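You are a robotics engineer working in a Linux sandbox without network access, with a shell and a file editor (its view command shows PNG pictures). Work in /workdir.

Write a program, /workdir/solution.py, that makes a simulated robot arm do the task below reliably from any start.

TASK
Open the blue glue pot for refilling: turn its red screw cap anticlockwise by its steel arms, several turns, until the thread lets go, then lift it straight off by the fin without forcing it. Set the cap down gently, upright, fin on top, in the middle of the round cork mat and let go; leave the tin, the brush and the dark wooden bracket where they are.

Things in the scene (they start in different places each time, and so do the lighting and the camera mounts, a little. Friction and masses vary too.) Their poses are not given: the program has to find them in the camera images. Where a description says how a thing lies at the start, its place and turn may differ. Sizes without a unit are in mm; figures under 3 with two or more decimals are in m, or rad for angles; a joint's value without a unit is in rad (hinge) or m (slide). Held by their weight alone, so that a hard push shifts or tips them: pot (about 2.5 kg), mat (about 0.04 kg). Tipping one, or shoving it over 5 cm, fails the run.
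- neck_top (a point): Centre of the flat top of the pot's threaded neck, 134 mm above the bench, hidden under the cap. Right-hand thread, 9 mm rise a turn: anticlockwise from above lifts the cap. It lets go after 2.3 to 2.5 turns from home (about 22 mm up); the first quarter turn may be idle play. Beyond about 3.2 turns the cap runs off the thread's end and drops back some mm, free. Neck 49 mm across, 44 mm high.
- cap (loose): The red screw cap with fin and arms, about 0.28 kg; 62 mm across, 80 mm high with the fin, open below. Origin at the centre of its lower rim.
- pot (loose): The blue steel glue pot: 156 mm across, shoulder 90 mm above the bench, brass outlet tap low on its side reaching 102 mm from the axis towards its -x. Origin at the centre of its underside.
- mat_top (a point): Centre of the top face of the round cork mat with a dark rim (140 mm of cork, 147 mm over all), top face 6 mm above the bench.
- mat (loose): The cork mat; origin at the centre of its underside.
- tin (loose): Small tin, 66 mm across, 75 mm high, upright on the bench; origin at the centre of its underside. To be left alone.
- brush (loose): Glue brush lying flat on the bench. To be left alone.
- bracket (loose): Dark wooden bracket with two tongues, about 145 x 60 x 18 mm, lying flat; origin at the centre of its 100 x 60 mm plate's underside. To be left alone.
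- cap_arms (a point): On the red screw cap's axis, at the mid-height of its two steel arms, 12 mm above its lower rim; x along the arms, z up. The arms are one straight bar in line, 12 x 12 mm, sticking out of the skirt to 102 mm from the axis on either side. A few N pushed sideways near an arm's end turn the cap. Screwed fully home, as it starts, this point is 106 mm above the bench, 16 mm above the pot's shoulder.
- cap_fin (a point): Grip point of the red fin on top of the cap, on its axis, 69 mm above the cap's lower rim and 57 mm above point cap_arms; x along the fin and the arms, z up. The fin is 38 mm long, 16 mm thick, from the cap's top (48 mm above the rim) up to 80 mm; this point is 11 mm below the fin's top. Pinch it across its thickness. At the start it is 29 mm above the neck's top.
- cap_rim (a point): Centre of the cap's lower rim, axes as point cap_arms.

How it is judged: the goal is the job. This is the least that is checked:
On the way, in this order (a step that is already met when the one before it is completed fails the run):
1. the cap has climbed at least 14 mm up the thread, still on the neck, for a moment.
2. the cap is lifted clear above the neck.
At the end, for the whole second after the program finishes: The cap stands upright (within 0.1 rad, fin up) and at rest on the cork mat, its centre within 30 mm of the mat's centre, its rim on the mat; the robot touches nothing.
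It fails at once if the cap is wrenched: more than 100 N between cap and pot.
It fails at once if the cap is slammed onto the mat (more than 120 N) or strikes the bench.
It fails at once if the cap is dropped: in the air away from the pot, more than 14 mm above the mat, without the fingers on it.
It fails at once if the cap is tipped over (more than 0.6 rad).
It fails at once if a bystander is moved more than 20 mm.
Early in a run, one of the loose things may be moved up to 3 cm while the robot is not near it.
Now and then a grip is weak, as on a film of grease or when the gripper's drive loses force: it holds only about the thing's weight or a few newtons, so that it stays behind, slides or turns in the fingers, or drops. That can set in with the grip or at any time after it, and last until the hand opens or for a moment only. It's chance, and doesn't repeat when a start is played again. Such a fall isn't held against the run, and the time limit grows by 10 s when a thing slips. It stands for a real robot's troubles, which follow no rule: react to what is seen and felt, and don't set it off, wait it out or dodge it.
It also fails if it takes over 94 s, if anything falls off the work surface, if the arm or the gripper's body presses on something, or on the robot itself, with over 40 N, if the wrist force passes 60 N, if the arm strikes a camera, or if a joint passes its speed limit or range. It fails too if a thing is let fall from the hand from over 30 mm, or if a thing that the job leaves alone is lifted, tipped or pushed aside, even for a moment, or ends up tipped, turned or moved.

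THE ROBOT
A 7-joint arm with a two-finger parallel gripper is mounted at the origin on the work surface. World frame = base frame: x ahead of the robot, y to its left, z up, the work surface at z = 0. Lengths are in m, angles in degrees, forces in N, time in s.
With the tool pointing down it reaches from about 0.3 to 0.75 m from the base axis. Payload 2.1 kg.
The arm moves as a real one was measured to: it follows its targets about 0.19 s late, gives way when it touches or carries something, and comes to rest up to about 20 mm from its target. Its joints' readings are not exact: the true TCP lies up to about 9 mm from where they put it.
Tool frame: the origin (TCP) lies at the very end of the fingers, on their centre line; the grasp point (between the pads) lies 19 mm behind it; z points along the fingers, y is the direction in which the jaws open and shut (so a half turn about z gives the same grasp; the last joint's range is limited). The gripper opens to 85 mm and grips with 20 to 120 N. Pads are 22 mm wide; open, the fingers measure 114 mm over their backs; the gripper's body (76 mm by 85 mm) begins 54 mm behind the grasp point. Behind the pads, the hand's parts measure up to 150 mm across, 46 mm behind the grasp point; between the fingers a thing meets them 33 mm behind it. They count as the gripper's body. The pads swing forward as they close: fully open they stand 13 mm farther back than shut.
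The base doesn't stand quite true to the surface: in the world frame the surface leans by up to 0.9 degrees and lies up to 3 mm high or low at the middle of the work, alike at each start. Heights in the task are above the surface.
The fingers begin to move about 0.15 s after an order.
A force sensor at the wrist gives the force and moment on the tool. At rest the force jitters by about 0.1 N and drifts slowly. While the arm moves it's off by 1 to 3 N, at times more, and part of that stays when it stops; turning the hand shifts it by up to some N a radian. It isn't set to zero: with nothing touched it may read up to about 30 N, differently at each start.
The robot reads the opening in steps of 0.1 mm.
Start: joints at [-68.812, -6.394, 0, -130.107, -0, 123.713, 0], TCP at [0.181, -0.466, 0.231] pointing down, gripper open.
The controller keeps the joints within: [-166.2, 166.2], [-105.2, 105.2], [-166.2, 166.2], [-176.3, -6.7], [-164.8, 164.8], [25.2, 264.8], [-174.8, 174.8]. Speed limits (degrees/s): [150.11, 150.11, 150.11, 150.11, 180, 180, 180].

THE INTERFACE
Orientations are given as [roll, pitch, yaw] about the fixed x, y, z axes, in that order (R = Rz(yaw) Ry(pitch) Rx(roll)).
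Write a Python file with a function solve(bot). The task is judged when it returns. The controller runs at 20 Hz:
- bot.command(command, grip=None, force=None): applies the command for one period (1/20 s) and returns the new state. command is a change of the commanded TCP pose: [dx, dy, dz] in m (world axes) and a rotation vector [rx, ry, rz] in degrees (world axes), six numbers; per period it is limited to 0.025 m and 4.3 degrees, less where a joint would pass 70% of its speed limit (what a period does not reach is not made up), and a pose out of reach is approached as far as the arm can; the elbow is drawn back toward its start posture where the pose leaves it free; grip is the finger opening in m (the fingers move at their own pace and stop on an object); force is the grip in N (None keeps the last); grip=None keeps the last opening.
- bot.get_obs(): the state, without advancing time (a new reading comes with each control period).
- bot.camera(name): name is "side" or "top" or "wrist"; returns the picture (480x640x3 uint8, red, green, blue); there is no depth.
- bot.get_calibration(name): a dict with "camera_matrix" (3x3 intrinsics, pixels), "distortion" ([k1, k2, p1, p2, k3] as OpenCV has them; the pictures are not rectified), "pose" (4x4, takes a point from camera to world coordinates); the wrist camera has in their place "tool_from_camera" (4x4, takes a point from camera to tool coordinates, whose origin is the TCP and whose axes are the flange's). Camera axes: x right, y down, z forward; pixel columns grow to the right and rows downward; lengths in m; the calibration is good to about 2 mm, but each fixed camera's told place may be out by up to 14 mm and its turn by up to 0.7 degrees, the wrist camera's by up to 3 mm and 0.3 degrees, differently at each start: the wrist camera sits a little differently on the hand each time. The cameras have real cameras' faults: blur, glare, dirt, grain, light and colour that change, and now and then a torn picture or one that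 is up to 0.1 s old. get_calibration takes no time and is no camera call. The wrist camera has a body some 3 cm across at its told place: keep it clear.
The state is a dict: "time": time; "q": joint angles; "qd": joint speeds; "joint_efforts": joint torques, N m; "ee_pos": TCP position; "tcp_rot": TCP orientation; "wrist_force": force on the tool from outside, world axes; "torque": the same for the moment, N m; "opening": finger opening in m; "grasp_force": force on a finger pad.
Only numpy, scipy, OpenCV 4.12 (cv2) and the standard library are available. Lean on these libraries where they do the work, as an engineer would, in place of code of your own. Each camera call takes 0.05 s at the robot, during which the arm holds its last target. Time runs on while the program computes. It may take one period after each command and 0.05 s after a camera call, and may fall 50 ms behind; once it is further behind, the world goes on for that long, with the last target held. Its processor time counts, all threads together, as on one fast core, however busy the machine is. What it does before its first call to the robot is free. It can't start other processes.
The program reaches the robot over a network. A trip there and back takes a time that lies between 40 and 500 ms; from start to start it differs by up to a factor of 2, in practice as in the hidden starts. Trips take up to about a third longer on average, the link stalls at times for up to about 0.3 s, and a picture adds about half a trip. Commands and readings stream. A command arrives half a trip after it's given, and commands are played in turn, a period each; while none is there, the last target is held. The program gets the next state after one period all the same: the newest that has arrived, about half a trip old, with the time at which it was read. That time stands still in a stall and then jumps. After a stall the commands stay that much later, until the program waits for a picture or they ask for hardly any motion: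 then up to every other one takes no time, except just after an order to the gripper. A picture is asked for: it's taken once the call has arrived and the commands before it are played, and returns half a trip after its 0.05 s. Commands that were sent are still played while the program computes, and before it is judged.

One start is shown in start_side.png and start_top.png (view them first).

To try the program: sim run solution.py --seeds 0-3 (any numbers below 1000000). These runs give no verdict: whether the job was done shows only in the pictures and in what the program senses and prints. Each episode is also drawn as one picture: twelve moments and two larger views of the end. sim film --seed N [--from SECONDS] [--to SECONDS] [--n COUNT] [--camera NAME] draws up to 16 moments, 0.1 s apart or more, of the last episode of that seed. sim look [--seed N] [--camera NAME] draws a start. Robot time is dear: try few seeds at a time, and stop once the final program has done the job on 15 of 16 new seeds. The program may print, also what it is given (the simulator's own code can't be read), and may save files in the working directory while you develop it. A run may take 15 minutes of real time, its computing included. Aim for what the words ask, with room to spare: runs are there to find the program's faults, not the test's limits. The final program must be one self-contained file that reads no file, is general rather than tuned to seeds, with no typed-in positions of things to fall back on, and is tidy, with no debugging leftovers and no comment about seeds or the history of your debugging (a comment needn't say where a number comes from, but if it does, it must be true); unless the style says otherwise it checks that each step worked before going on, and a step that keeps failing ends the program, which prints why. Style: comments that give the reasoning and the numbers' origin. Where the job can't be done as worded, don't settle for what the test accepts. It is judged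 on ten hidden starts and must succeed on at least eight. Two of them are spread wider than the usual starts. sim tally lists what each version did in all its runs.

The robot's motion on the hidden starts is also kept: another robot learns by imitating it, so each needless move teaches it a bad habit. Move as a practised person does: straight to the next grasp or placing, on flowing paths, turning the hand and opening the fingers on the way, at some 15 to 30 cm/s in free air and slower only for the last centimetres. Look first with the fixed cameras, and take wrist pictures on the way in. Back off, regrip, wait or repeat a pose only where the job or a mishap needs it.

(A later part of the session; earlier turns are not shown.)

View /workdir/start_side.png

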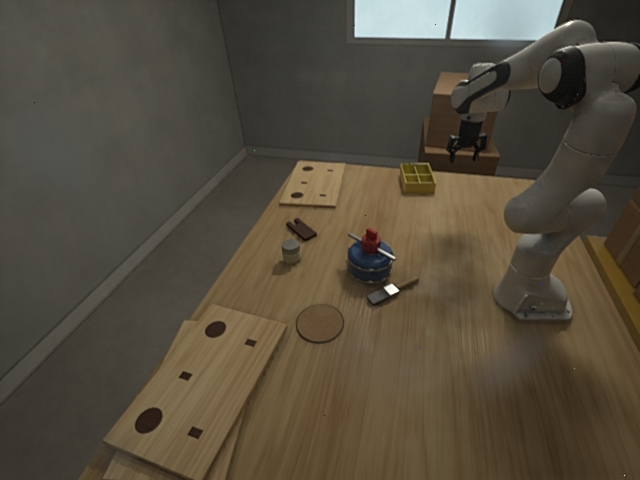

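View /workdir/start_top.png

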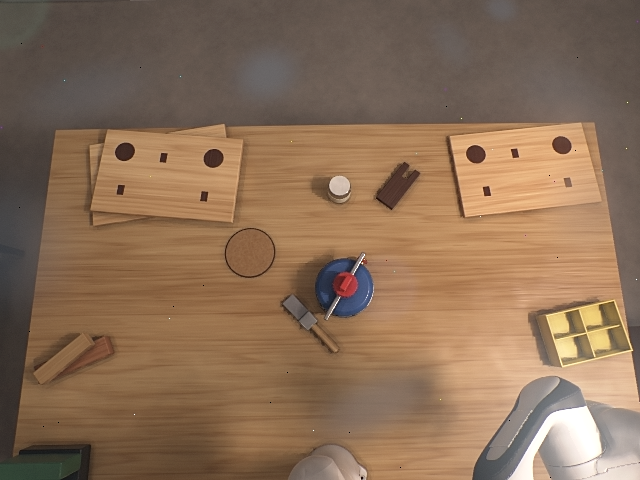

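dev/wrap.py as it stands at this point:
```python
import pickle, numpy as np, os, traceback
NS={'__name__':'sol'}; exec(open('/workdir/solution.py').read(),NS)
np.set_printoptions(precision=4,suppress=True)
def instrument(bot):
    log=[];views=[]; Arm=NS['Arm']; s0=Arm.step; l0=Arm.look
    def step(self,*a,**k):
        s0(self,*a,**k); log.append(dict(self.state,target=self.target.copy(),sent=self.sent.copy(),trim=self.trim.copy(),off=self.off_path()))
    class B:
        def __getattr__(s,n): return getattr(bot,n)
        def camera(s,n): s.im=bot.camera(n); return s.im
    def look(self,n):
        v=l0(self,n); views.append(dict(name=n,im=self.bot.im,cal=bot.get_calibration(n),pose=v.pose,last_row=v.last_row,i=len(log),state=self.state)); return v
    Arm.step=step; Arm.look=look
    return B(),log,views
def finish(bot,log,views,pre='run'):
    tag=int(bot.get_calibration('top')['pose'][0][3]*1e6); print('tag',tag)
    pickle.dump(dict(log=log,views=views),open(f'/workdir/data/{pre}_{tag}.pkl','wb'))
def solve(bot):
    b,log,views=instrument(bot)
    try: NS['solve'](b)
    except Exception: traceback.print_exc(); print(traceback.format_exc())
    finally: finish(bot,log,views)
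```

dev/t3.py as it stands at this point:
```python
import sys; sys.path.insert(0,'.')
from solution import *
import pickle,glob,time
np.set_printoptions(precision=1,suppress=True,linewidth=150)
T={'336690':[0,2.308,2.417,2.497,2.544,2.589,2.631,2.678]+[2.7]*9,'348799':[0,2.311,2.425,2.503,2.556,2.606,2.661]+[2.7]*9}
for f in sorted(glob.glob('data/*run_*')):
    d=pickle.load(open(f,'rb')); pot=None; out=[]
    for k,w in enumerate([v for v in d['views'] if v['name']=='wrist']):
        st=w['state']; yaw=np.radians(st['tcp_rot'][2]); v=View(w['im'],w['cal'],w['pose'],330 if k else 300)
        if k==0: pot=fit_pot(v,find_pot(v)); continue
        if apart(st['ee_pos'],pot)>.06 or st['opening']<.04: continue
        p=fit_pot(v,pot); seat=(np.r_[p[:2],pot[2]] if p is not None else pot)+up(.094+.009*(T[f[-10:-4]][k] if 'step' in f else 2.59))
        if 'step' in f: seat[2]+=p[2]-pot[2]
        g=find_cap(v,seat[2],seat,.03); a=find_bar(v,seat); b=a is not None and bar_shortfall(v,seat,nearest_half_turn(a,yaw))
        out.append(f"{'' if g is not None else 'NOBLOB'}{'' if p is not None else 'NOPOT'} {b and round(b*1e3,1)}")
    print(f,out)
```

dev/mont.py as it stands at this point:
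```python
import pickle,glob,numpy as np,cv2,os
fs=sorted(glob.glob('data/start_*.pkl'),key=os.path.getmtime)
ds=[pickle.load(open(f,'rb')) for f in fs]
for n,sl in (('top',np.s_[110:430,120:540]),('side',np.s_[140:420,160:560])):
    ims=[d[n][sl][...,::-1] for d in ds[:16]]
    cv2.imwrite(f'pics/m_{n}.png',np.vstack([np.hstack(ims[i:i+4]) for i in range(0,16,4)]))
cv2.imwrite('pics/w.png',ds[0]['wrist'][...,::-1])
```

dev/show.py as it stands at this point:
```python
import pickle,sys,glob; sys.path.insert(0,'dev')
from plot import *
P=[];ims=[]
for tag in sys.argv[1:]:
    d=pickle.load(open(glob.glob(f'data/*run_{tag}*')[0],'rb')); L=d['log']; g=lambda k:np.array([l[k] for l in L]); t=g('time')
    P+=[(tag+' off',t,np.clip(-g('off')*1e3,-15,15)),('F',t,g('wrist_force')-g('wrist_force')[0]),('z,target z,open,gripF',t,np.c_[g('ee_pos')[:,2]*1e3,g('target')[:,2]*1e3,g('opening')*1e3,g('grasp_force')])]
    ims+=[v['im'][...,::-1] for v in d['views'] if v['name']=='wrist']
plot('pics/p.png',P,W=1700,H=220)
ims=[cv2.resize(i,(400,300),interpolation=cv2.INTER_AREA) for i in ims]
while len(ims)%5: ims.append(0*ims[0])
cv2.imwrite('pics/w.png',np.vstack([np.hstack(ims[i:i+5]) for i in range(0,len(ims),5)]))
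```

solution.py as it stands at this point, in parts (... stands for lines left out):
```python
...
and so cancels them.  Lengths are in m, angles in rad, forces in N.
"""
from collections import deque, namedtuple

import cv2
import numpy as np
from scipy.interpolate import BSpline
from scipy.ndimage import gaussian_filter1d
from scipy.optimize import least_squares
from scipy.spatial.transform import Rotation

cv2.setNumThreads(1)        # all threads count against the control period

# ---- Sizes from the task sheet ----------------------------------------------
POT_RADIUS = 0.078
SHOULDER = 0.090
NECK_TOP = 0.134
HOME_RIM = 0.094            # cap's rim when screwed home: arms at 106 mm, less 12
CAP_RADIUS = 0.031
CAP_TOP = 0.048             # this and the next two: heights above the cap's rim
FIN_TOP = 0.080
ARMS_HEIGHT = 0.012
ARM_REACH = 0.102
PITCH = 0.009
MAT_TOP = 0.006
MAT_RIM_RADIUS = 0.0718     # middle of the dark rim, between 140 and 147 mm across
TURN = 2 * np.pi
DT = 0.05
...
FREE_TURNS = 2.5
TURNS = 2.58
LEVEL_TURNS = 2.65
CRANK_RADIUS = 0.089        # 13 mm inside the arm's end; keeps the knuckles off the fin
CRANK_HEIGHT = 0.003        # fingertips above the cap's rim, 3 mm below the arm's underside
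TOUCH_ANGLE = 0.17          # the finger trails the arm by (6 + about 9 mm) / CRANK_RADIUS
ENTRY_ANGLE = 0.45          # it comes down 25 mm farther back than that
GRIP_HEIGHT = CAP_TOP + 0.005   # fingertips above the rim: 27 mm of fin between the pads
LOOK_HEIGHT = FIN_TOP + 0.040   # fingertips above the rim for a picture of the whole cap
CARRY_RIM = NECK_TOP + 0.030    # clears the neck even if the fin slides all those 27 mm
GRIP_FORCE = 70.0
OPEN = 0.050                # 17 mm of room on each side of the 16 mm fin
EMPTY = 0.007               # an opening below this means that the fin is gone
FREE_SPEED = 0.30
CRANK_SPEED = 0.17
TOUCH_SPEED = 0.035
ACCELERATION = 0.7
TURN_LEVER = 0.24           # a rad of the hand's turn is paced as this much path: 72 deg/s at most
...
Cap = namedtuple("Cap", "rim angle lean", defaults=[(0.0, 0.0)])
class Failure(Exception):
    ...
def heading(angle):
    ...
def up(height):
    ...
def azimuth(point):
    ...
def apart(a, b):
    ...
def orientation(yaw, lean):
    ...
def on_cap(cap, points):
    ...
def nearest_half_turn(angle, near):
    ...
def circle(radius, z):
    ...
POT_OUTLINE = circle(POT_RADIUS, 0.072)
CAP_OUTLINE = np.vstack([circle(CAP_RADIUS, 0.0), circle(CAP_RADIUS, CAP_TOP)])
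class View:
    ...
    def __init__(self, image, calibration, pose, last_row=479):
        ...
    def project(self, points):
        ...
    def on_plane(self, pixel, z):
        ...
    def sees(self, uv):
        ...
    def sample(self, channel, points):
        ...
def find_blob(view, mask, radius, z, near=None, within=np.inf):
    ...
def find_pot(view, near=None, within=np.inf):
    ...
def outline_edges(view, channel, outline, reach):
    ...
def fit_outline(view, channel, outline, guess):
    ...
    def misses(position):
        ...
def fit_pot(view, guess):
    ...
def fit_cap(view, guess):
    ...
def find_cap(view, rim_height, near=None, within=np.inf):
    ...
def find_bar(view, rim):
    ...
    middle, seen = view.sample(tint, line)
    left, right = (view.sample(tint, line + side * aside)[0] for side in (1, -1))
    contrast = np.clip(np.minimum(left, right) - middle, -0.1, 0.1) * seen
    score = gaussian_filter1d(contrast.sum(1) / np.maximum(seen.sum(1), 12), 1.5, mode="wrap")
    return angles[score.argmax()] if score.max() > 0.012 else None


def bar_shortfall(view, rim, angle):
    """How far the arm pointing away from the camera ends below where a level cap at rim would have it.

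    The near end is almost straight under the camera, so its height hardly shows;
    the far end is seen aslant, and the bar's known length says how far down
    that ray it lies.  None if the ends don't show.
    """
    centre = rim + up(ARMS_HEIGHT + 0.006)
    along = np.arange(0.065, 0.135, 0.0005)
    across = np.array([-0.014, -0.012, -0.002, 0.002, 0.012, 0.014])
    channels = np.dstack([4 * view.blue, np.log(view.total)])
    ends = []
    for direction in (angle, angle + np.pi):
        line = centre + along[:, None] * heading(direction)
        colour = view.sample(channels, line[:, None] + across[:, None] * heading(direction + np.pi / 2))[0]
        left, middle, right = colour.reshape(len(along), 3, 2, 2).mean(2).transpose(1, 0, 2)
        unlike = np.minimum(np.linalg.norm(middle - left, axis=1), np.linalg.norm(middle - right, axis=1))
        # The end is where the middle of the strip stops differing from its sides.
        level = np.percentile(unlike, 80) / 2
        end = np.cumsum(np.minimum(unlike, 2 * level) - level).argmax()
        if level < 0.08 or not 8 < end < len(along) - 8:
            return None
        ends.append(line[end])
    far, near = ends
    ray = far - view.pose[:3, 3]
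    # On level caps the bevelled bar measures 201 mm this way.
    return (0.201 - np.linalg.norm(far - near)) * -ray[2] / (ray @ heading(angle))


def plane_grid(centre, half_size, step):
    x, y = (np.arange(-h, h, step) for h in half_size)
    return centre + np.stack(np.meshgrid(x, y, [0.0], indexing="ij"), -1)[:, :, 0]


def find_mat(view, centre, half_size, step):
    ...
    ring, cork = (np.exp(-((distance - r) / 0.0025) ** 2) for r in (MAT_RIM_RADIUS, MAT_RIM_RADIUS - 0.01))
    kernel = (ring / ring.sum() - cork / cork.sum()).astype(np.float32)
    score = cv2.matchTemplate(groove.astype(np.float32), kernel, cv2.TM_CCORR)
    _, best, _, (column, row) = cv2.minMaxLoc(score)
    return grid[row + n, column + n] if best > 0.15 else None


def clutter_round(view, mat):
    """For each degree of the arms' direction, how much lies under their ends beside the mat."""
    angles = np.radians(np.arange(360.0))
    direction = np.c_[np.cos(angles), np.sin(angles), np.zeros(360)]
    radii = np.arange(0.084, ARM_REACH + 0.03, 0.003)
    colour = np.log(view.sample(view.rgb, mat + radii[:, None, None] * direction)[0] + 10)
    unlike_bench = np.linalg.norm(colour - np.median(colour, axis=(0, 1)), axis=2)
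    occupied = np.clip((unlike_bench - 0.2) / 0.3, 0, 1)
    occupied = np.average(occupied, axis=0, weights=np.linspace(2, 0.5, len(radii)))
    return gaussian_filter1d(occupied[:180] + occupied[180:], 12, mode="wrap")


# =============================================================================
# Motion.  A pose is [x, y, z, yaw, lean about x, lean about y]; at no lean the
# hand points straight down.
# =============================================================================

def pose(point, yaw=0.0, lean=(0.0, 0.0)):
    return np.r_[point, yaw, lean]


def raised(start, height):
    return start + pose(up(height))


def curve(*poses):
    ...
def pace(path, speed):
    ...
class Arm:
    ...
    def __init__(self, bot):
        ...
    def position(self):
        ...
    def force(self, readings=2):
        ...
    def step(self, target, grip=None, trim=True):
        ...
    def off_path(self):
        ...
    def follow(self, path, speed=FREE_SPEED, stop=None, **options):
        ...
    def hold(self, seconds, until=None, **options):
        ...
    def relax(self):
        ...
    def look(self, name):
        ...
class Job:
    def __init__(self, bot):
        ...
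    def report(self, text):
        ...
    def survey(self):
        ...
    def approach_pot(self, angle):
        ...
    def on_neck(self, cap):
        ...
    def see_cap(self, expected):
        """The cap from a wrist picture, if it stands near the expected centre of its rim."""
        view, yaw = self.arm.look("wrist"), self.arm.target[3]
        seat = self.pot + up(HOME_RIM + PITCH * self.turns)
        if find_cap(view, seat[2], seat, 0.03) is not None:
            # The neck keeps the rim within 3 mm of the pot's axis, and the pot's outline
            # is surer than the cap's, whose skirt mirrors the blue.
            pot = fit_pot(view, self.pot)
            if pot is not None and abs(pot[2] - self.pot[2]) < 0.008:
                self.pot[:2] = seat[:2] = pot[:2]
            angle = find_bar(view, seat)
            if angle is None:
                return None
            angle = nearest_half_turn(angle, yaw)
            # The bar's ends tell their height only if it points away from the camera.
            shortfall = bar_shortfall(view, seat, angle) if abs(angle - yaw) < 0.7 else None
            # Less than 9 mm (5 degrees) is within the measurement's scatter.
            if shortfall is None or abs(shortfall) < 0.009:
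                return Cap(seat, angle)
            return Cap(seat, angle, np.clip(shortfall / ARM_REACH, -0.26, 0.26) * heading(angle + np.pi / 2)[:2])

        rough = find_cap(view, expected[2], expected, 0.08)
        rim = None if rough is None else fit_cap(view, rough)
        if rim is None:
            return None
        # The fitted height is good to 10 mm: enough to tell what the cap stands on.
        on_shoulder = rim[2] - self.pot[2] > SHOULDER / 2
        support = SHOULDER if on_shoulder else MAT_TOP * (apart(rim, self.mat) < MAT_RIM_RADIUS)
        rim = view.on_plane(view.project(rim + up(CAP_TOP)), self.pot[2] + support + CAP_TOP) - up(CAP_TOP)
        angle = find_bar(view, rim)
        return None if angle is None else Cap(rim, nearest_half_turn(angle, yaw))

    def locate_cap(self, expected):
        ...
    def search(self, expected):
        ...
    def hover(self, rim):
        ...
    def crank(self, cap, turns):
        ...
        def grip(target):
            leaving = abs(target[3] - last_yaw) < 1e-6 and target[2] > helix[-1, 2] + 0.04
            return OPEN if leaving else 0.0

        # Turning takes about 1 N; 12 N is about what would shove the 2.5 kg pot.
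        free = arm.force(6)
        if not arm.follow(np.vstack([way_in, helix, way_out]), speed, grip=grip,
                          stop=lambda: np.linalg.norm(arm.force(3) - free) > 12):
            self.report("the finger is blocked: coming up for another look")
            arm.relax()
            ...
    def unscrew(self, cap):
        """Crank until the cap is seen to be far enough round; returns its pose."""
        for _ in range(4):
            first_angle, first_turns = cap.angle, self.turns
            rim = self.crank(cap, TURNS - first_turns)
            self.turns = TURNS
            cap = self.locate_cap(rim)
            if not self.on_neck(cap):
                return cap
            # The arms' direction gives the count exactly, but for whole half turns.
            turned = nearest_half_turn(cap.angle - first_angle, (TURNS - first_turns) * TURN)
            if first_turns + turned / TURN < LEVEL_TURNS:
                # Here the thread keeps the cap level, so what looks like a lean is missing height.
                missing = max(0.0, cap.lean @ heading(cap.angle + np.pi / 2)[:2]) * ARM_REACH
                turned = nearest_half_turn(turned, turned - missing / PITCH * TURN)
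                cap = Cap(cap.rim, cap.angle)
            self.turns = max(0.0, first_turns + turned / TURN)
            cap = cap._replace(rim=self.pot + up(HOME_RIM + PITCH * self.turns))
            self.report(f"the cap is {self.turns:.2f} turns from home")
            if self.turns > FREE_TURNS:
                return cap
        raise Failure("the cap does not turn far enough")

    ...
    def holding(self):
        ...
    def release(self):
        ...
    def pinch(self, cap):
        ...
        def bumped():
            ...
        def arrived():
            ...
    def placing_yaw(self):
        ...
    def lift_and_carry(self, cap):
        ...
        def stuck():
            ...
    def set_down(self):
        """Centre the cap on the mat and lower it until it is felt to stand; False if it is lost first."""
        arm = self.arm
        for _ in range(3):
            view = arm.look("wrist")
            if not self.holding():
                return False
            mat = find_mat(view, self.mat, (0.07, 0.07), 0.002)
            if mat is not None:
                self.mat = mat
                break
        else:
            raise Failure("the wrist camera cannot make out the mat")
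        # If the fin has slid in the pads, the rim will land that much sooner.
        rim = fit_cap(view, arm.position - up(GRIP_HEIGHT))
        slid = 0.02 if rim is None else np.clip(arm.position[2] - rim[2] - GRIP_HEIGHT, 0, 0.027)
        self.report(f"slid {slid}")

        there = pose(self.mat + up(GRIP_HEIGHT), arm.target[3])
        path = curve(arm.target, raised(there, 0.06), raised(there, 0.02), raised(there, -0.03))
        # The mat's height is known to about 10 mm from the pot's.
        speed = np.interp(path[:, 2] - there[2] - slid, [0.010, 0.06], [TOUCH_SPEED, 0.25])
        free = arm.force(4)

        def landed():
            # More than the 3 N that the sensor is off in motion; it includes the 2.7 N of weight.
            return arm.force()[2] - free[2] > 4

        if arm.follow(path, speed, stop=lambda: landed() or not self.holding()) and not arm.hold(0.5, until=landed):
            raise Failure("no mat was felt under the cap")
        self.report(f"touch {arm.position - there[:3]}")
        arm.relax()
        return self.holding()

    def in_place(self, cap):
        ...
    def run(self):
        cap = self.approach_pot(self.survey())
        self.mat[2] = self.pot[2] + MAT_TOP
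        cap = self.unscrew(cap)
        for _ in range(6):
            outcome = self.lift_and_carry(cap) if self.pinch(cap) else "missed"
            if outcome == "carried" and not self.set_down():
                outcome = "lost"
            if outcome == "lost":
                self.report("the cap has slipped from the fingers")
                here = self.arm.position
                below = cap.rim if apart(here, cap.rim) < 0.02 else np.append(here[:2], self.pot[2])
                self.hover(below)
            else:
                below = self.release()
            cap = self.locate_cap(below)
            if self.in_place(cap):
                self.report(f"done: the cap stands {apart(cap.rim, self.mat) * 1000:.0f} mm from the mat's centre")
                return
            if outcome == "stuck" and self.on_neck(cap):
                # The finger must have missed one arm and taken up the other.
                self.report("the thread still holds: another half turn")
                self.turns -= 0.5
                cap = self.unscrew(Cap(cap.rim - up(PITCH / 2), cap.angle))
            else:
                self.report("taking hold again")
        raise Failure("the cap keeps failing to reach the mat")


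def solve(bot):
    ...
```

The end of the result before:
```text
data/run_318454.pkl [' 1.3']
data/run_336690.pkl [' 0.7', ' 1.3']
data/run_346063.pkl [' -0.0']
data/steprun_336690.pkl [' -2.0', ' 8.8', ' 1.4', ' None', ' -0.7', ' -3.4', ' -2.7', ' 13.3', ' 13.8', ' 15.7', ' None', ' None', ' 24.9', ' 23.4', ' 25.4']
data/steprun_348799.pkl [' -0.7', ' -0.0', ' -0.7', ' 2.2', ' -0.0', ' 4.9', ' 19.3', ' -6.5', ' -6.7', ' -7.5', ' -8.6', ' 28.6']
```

```bash
cd /workdir; python3 - <<'E'
exec(open('dev/ed.py').read())
between('def bar_shortfall','    centre = rim','''def bar_pitch(view, rim, angle):
    """How steeply the arms dip towards the given direction; None if their ends don't show.

    The ends lie on two known rays, a known length apart, about a midpoint of known height.
    """
''')
rep("ends.append(line[end])","rays.append(line[end] - view.pose[:3, 3])");rep("    ends = []","    rays = []")
between("    far, near = ends","def plane_grid",'''    dips = np.linspace(-0.027, 0.027, 55)[:, None]
    spans = np.linalg.norm(rays[0] * (1 - dips / rays[0][2]) - rays[1] * (1 + dips / rays[1][2]), axis=1)
    # On level caps the bevelled bar measures 201 mm this way.
    return np.arcsin(dips[np.abs(spans - 0.201).argmin(), 0] / ARM_REACH)


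''')
between("            shortfall = bar","        rough = find_cap(view, expected","""            pitch = bar_pitch(view, seat, angle) if abs(angle - yaw) < 0.7 else None
            # Level caps read within 3 degrees, rocked ones 7 and more.
            if pitch is None or abs(pitch) < np.radians(5):
                return Cap(seat, angle)
            return Cap(seat, angle, pitch * heading(angle + np.pi / 2)[:2])

""")
between("                missing = max","                cap = Cap(cap.rim, cap.angle)","""                missing = cap.lean @ heading(cap.angle + np.pi / 2)[:2] * ARM_REACH
                if missing > 0.012:
                    turned = nearest_half_turn(turned, turned - missing / PITCH * TURN)
""")
save()
E
sed -i 's/bar_shortfall/bar_pitch/; s/round(b\*1e3,1)/round(np.degrees(b),1)/' dev/t3.py; python3 dev/t3.py
cat > dev/stats.py <<'E'
import pickle,sys,glob,numpy as np
sys.path.insert(0,'.')
from solution import *
for tag in sys.argv[1:]:
    d=pickle.load(open(f'data/run_{tag}.pkl','rb')); L=d['log']; W=[v for v in d['views'] if v['name']=='wrist']
    v=View(W[0]['im'],W[0]['cal'],W[0]['pose'],300); p=fit_pot(v,find_pot(v))
    if p is None: continue
    e=np.array([l['ee_pos'] for l in L[W[0]['i']:W[1]['i']]])-p; off=np.array([l['off'] for l in L[W[0]['i']:W[1]['i']]]); m=e[:,2]<.123; m[np.argmax(m):np.argmax(m)+6]=0; r=np.hypot(*e[m,:2].T)*1e3
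    print(tag,'pot',p.round(3),'r %.0f..%.0f'%(r.min(),r.max()),'dz %.1f..%.1f'%((-off[m,2]).min()*1e3,(-off[m,2]).max()*1e3),'zmin %.0f'%(e[:,2].min()*1e3),'pics',len(W),'qd at pics',[round(float(np.abs(w['state']['qd']).max()),1) for w in W])
E
sim run dev/wrap.py --seeds 0,1,3,4; python3 dev/show.py 346063 318454 348799 321152; python3 dev/stats.py 346063 318454 348799 321152
```

View /workdir/pics/p.png

View /workdir/pics/w.png

```text
data/run_318454.pkl [' 0.6']
data/run_336690.pkl [' 0.6', ' 0.6']
data/run_346063.pkl [' 0.0']
data/steprun_336690.pkl [' -1.1', ' 5.1', ' 1.1', ' None', ' -0.6', ' -2.2', ' -1.7', ' 7.3', ' 7.9', ' 7.9', ' None', ' None', ' 13.6', ' 13.0', ' 13.6']
data/steprun_348799.pkl [' -0.6', ' 0.0', ' -0.6', ' 1.1', ' 0.0', ' 2.8', ' 9.6', ' -4.5', ' -5.1', ' -5.6', ' -6.8', ' 13.0']
seed 0: ran (26.16 s, 0.05 s of it while the program computed)
  peaks (forces smoothed over 0.04 s; joint_speed as a share of its limit): {'wrist_N': 11.28, 'joint_speed': 0.32}
  printed:
     16.2 s  the cap is 2.60 turns from home
     21.1 s  slid 0.007973710959145598
     22.9 s  touch [0.0013 0.0013 0.0048]
     24.8 s  done: the cap stands 1 mm from the mat's centre
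    tag 346063
seed 1: ran (23.21 s, 0.05 s of it while the program computed)
  peaks (forces smoothed over 0.04 s; joint_speed as a share of its limit): {'wrist_N': 8.44, 'joint_speed': 0.28}
  printed:
     14.4 s  the cap is 2.58 turns from home
     18.8 s  slid 0.01088672590650084
     20.5 s  touch [ 0.0002 -0.0001  0.0065]
     21.9 s  done: the cap stands 3 mm from the mat's centre
    tag 318454
seed 3: ran (24.89 s, 0.06 s of it while the program computed)
  peaks (forces smoothed over 0.04 s; joint_speed as a share of its limit): {'wrist_N': 9.01, 'joint_speed': 0.29}
  printed:
     16.3 s  the cap is 2.58 turns from home
     20.6 s  slid 0.005262301866551834
     22.0 s  touch [-0.0028  0.0012  0.0072]
     23.6 s  done: the cap stands 2 mm from the mat's centre
    tag 348799
seed 4: ran (25.12 s, 0.06 s of it while the program computed)
  peaks (forces smoothed over 0.04 s; joint_speed as a share of its limit): {'wrist_N': 7.14, 'joint_speed': 0.28}
  printed:
     15.4 s  the cap is 2.58 turns from home
     20.6 s  slid 0.007117780018220811
     22.3 s  touch [-0.      0.0003  0.0079]
     23.8 s  done: the cap stands 1 mm from the mat's centre
    tag 321152
seed 0 drawn, picture: /workdir/pics/film_29_0.png
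seed 1 drawn, picture: /workdir/pics/film_29_1.png
seed 3 drawn, picture: /workdir/pics/film_29_3.png
seed 4 drawn, picture: /workdir/pics/film_29_4.png
4 run
346063 pot [0.594 0.182 0.003] r 84..95 dz -4.8..3.5 zmin 93 pics 4 qd at pics [8.9, 1.4, 4.1, 1.2]
318454 pot [ 0.457 -0.28   0.002] r 85..95 dz -6.7..3.9 zmin 90 pics 4 qd at pics [4.6, 1.4, 5.6, 1.7]
348799 pot [0.39  0.198 0.   ] r 84..95 dz -6.1..4.2 zmin 91 pics 4 qd at pics [10.3, 1.1, 6.8, 2.6]
321152 pot [ 0.499 -0.268 -0.001] r 87..96 dz -6.0..5.7 zmin 94 pics 4 qd at pics [5.0, 0.1, 5.2, 1.5]
```

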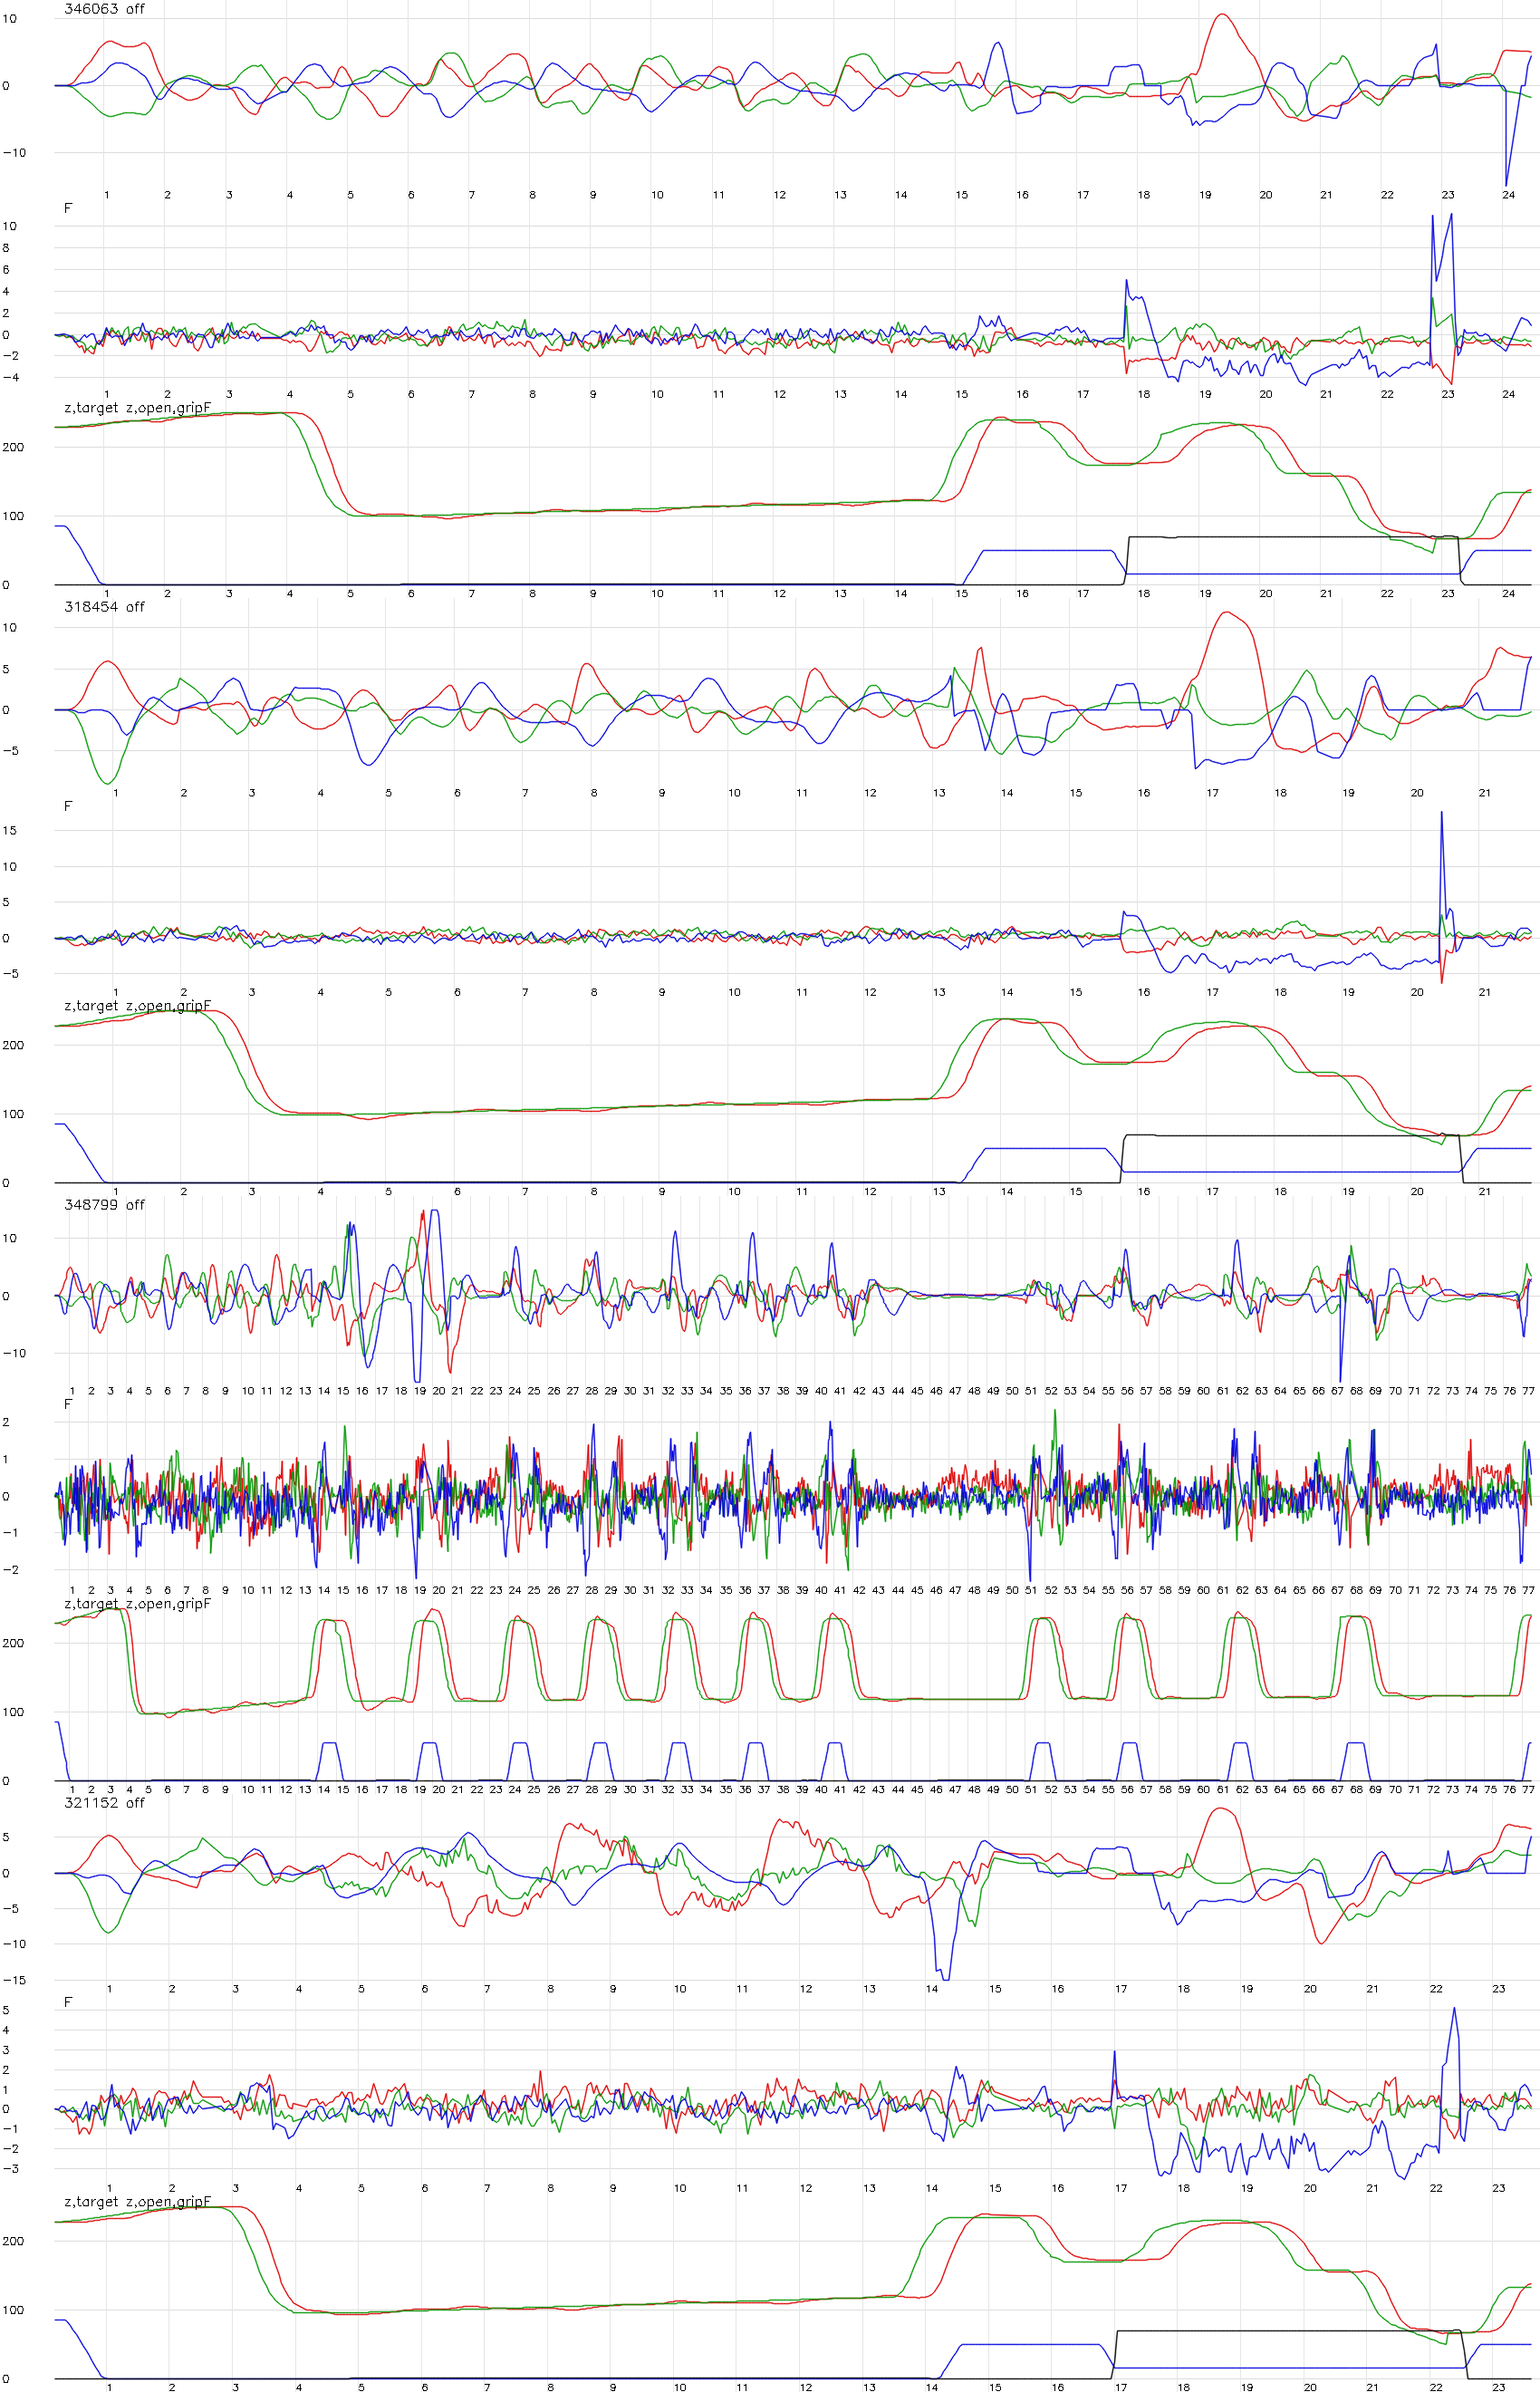

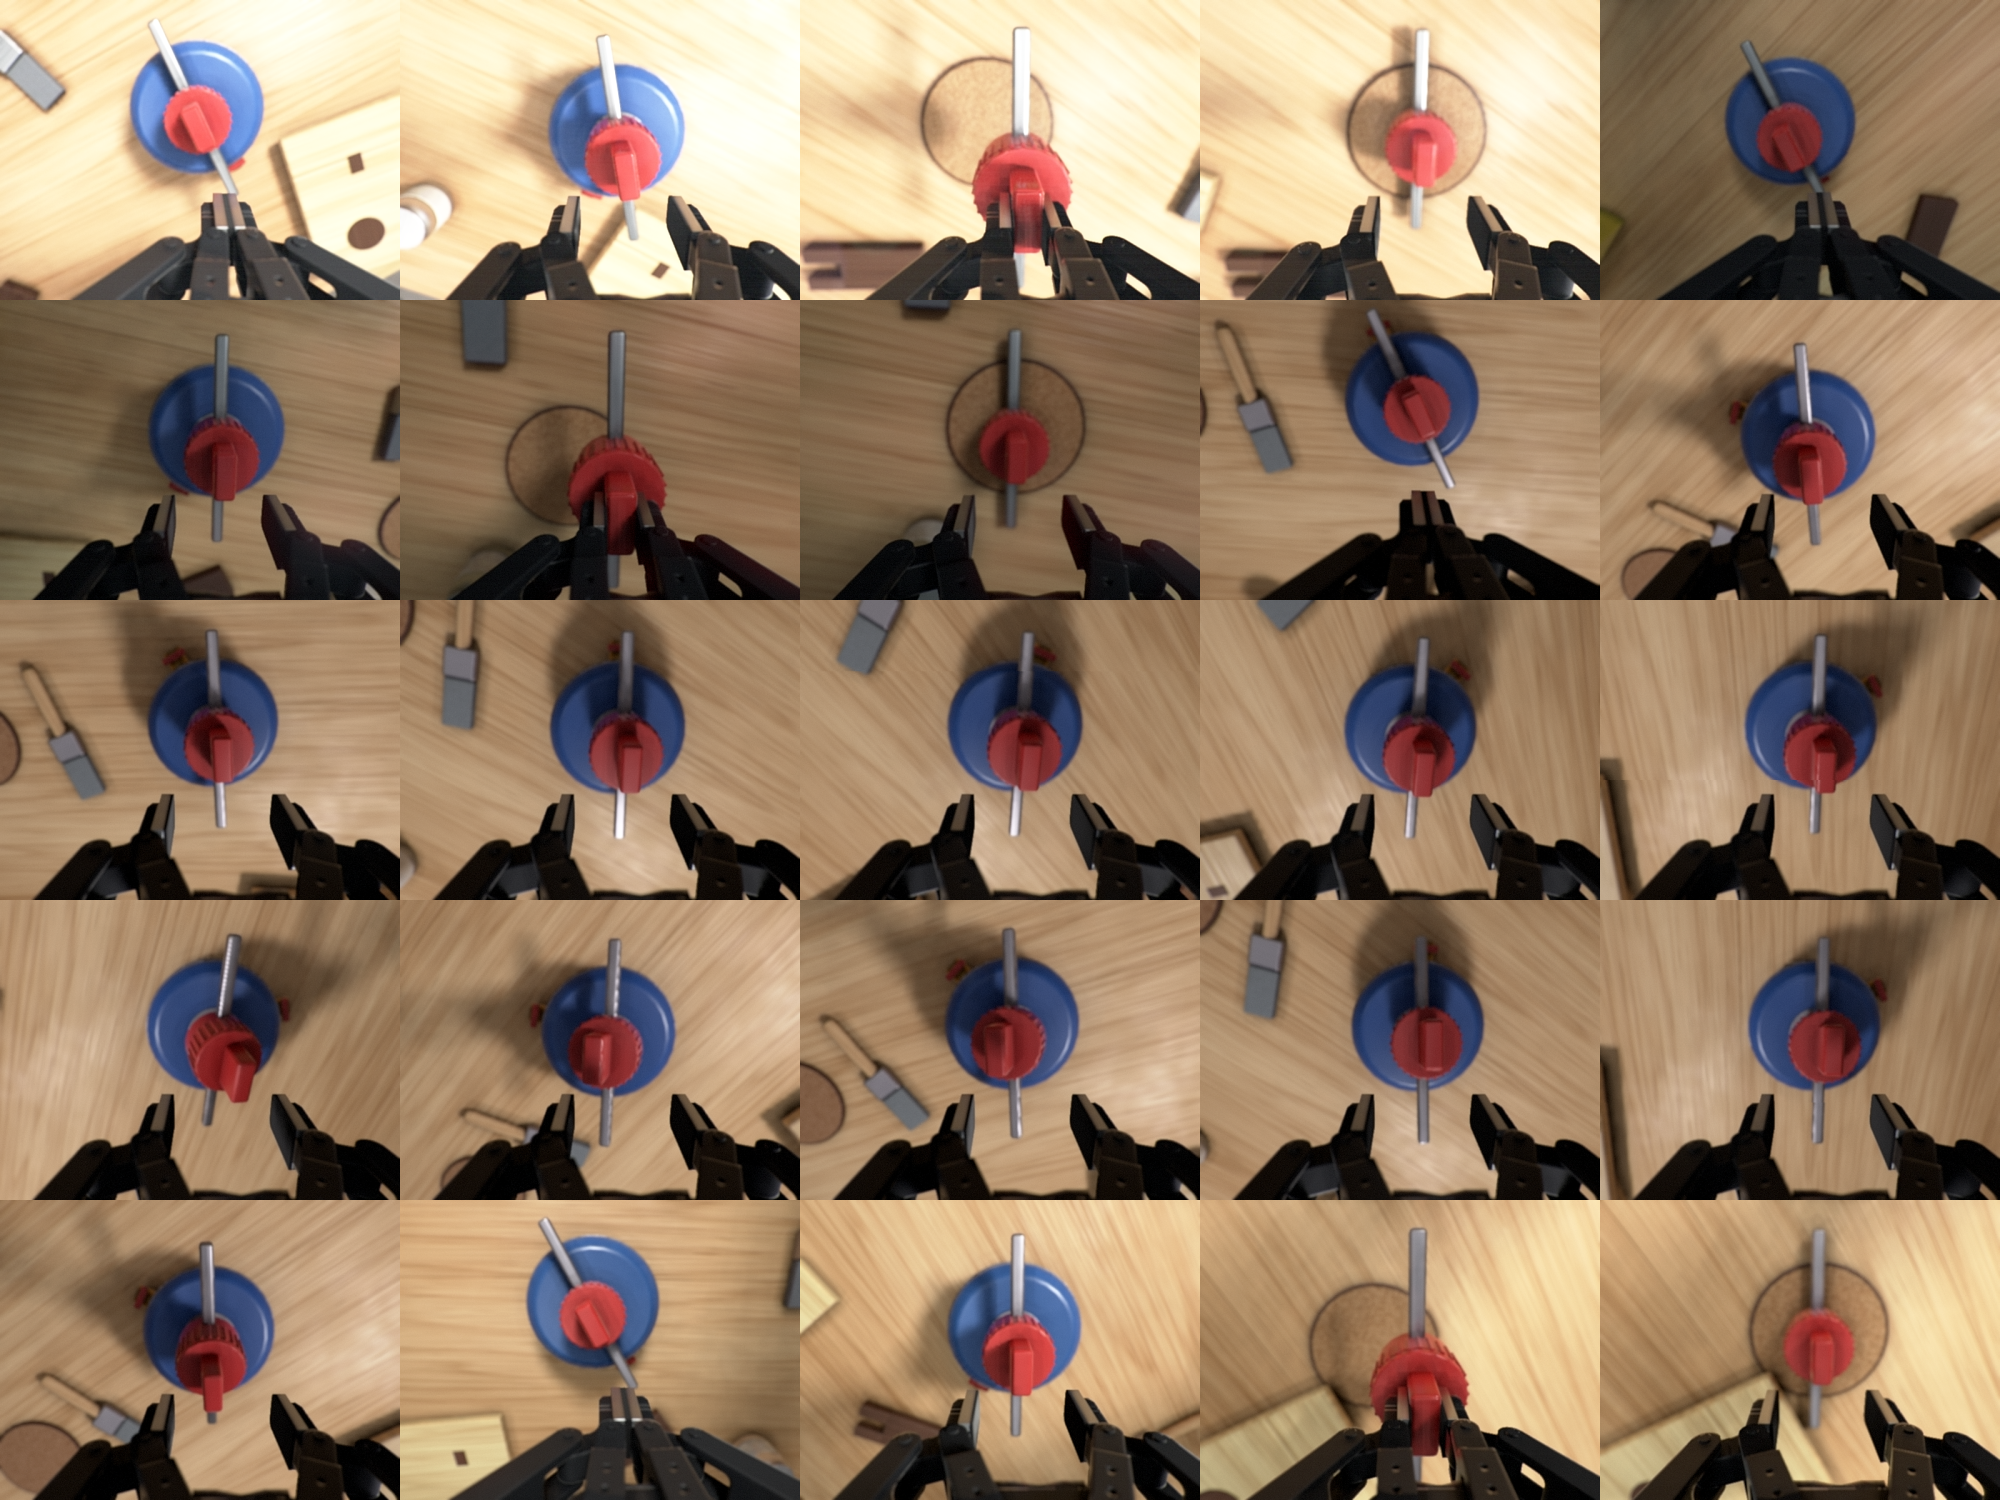

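```bash
cd /workdir; sed -i "s#data/\*run_{tag}\*#data/run_{tag}*#" dev/show.py; python3 - <<'E'
exec(open('dev/ed.py').read())
between("def clutter_round","# ====",'''def clutter_round(view, mat):
    """For each degree of the arms' direction, how much lies under their ends beside the mat.

    Boards and handles are as brown as the bench, so things are known by their edges.
    """
    step, half = 0.003, 0.18
    colour = np.log(view.sample(view.rgb, plane_grid(mat, (half, half), step))[0] + 10)
    colour = cv2.GaussianBlur(colour, (0, 0), 1.0)
    slope = np.sqrt((cv2.Sobel(colour, -1, 1, 0) ** 2 + cv2.Sobel(colour, -1, 0, 1) ** 2).sum(2))
    # The wood's grain sets the level of what is no edge.
    edges = np.clip(slope / np.median(slope) / 3 - 1, 0, 1)
    # From beyond the mat's own rim to 50 mm past the arms' ends, since the mat may yet be moved.
    radii = np.arange(0.090, ARM_REACH + 0.05, step)[:, None]
    angles = np.radians(np.arange(360.0))
    cells = (half + radii * np.array([np.cos(angles), np.sin(angles)])[:, None]) / step
    occupied = np.average(map_coordinates(edges, cells, order=1), axis=0, weights=np.linspace(3, 0.5, len(radii)))
    return gaussian_filter1d(occupied[:180] + occupied[180:], 14, mode="wrap")


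''')
rep("import gaussian_filter1d","import gaussian_filter1d, map_coordinates")
save()
E
cat > dev/t4.py <<'E'
import sys; sys.path.insert(0,'.')
from solution import *
import pickle,glob,os
ims=[]
for f in sorted(glob.glob('data/start_*.pkl'),key=os.path.getmtime):
    d=pickle.load(open(f,'rb')); v=View(d['top'],d['top_cal'],d['top_cal']['pose']); m=find_mat(v,np.array([.5,0,.006]),(.28,.5),.003); c=clutter_round(v,m)
    o=np.clip(v.sample(v.rgb,plane_grid(m,(.2,.2),.00125))[0][...,::-1],0,255).astype(np.uint8).copy()
    a=np.radians(np.arange(360)); r=(20+np.tile(c,2)*200); cv2.polylines(o,[np.c_[160+r*np.sin(a),160+r*np.cos(a)].astype(np.int32)],True,(0,255,0)); cv2.circle(o,(160,160),82,(255,255,255))
    cv2.putText(o,'%.2f %.2f'%(c.min(),c.max()),(5,15),0,.5,(0,0,0)); ims.append(o)
cv2.imwrite('pics/w.png',np.vstack([np.hstack(ims[i:i+4]) for i in range(0,16,4)]))
E
python3 dev/t4.py
```

View /workdir/pics/w.png

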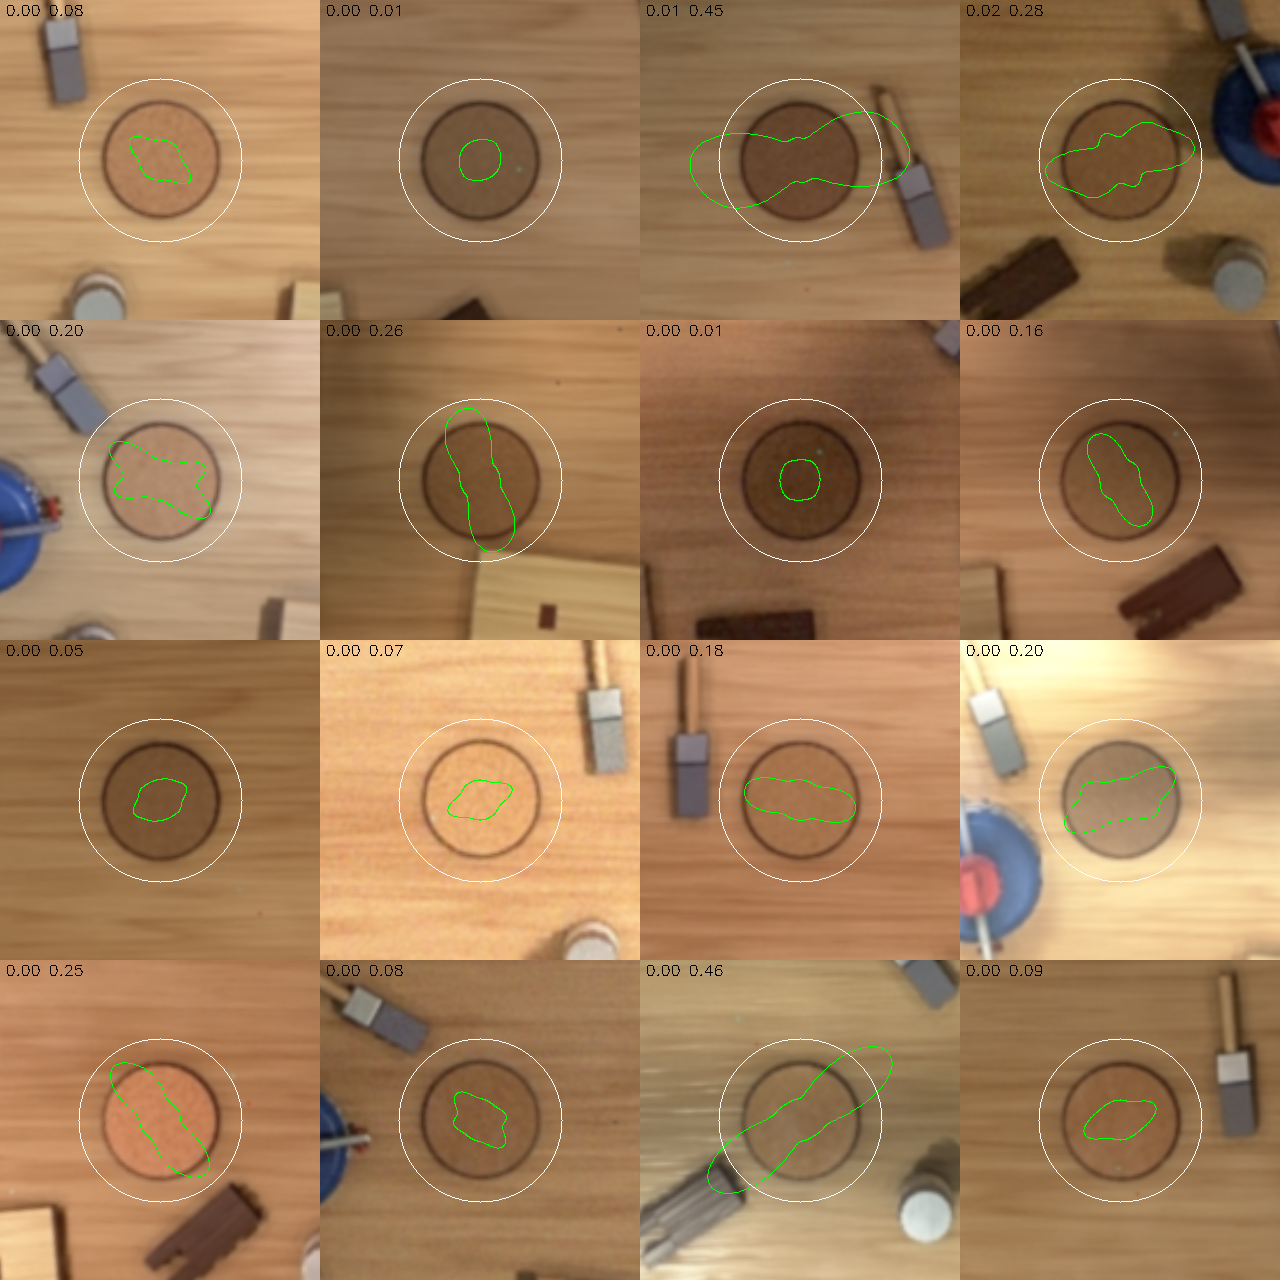

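```bash
cd /workdir; python3 - <<'E'
exec(open('dev/ed.py').read())
rep("GRIP_HEIGHT = CAP_TOP + 0.005   # fingertips above the rim: 27 mm of fin between the pads","GRIP_HEIGHT = 0.069 - 0.019     # fingertips above the rim when the pads' middle is at cap_fin")
rep("# clears the neck even if the fin slides all those 27 mm","# clears the neck even if the fin slides to the pads' ends")
rep("0, 0.027)\n        self.report","0, FIN_TOP - GRIP_HEIGHT)\n        self.report")
rep('''        cap = self.approach_pot(self.survey())
        self.mat[2] = self.pot[2] + MAT_TOP
''','''        angle = self.survey()
        rough_pot = self.pot.copy()
        cap = self.approach_pot(angle)
        self.mat += self.pot - rough_pot        # most of the fixed camera's error is common to both
''')
rep('''            if mat is not None:
                self.mat = mat''','''            if mat is not None:
                self.report(f"mat {mat - self.mat}")
                self.mat = mat''')
save()
E
cat > dev/go.sh <<'E'
sim run ${2:-dev/wrap.py} --seeds $1 | grep -v -e drawn -e printed: | tee data/last.txt | sed 's/(forces smoothed.*limit)//'
python3 dev/stats.py $(grep tag data/last.txt | awk '{print $2}')
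E
sh dev/go.sh 4-11
```

```text
seed 4: ran (24.62 s)
  peaks : {'wrist_N': 7.35, 'joint_speed': 0.28}
     15.3 s  the cap is 2.58 turns from home
     20.2 s  mat [0.0242 0.0002 0.    ]
     20.2 s  slid 0.008702727915112146
     21.8 s  touch [-0.0005 -0.001   0.0066]
     23.3 s  done: the cap stands 2 mm from the mat's centre
    tag 321152
seed 5: ran (26.1 s, 0.05 s of it while the program computed)
  peaks : {'wrist_N': 10.38, 'joint_speed': 0.25}
     17.1 s  the cap is 2.57 turns from home
     21.5 s  mat [-0.0258  0.0222  0.    ]
     21.5 s  slid 0.00519429844500463
     23.1 s  touch [ 0.0001 -0.0002  0.0018]
     24.8 s  done: the cap stands 2 mm from the mat's centre
    tag 332705
seed 6: ran (37.26 s, 0.1 s of it while the program computed)
  peaks : {'wrist_N': 4.25, 'joint_speed': 0.29}
     16.5 s  the cap is 0.09 turns from home
     28.8 s  the cap is 2.58 turns from home
     33.0 s  mat [0.0162 0.0042 0.    ]
     33.0 s  slid 0.00115286659730357
     34.4 s  touch [-0.0006 -0.0001  0.0103]
     35.9 s  done: the cap stands 0 mm from the mat's centre
    tag 356215
seed 7: ran (26.2 s, 0.05 s of it while the program computed)
  peaks : {'wrist_N': 7.09, 'joint_speed': 0.28}
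     17.0 s  the cap is 2.59 turns from home
     21.7 s  mat [-0.0238 -0.0018  0.    ]
     21.7 s  slid 0.013209632876213212
     23.4 s  touch [ 0.0003 -0.0001  0.0017]
     24.9 s  done: the cap stands 1 mm from the mat's centre
    tag 313440
seed 8: ran (27.07 s, 0.05 s of it while the program computed)
  peaks : {'wrist_N': 5.93, 'joint_speed': 0.24}
     17.8 s  the cap is 2.58 turns from home
     22.8 s  mat [0.0102 0.0042 0.    ]
     22.8 s  slid 0.006712085636504939
     24.3 s  touch [0.0007 0.0002 0.0077]
     25.7 s  done: the cap stands 2 mm from the mat's centre
    tag 354343
seed 9: ran (26.46 s, 0.1 s of it while the program computed)
  peaks : {'wrist_N': 6.83, 'joint_speed': 0.31}
     17.3 s  the cap is 2.58 turns from home
     22.0 s  mat [0.0122 0.0162 0.    ]
     22.0 s  slid 0.004304665720543582
     23.5 s  touch [ 0.0008 -0.0006  0.0038]
     25.1 s  done: the cap stands 3 mm from the mat's centre
    tag 337912
seed 10: ran (26.41 s, 0.1 s of it while the program computed)
  peaks : {'wrist_N': 9.81, 'joint_speed': 0.27}
     16.6 s  the cap is 2.58 turns from home
     21.9 s  mat [ 0.0062 -0.0138  0.    ]
     21.9 s  slid 0.002787044554347598
     23.6 s  touch [ 0.0003  0.0005 -0.0004]
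     25.0 s  done: the cap stands 4 mm from the mat's centre
    tag 359846
seed 11: ran (24.23 s)
  peaks : {'wrist_N': 8.99, 'joint_speed': 0.27}
     15.6 s  the cap is 2.59 turns from home
     19.7 s  mat [-0.0078  0.0322  0.    ]
     19.7 s  slid 0.007448536035197795
     21.3 s  touch [-0.0002  0.0003  0.0045]
     22.9 s  done: the cap stands 2 mm from the mat's centre
    tag 325007
8 run
321152 pot [ 0.499 -0.268 -0.001] r 86..95 dz -4.4..5.5 zmin 94 pics 4 qd at pics [5.0, 0.1, 5.2, 1.7]
332705 pot [ 0.588 -0.114  0.002] r 86..95 dz -4.3..5.2 zmin 93 pics 4 qd at pics [5.2, 0.6, 2.2, 1.0]
356215 pot [0.625 0.065 0.002] r 85..94 dz -4.4..3.5 zmin 94 pics 5 qd at pics [8.3, 0.1, 0.4, 2.7, 0.8]
354343 pot [ 0.497  0.228 -0.001] r 86..95 dz -4.9..5.3 zmin 93 pics 4 qd at pics [6.6, 0.3, 4.9, 1.6]
337912 pot [0.58  0.25  0.003] r 84..95 dz -3.7..4.7 zmin 94 pics 4 qd at pics [7.9, 0.6, 3.6, 1.3]
359846 pot [ 0.556 -0.264  0.001] r 87..99 dz -7.5..5.1 zmin 93 pics 4 qd at pics [5.2, 1.4, 3.8, 1.3]
325007 pot [ 0.578 -0.069  0.001] r 86..96 dz -5.8..4.0 zmin 91 pics 4 qd at pics [7.4, 0.5, 2.7, 1.0]
```

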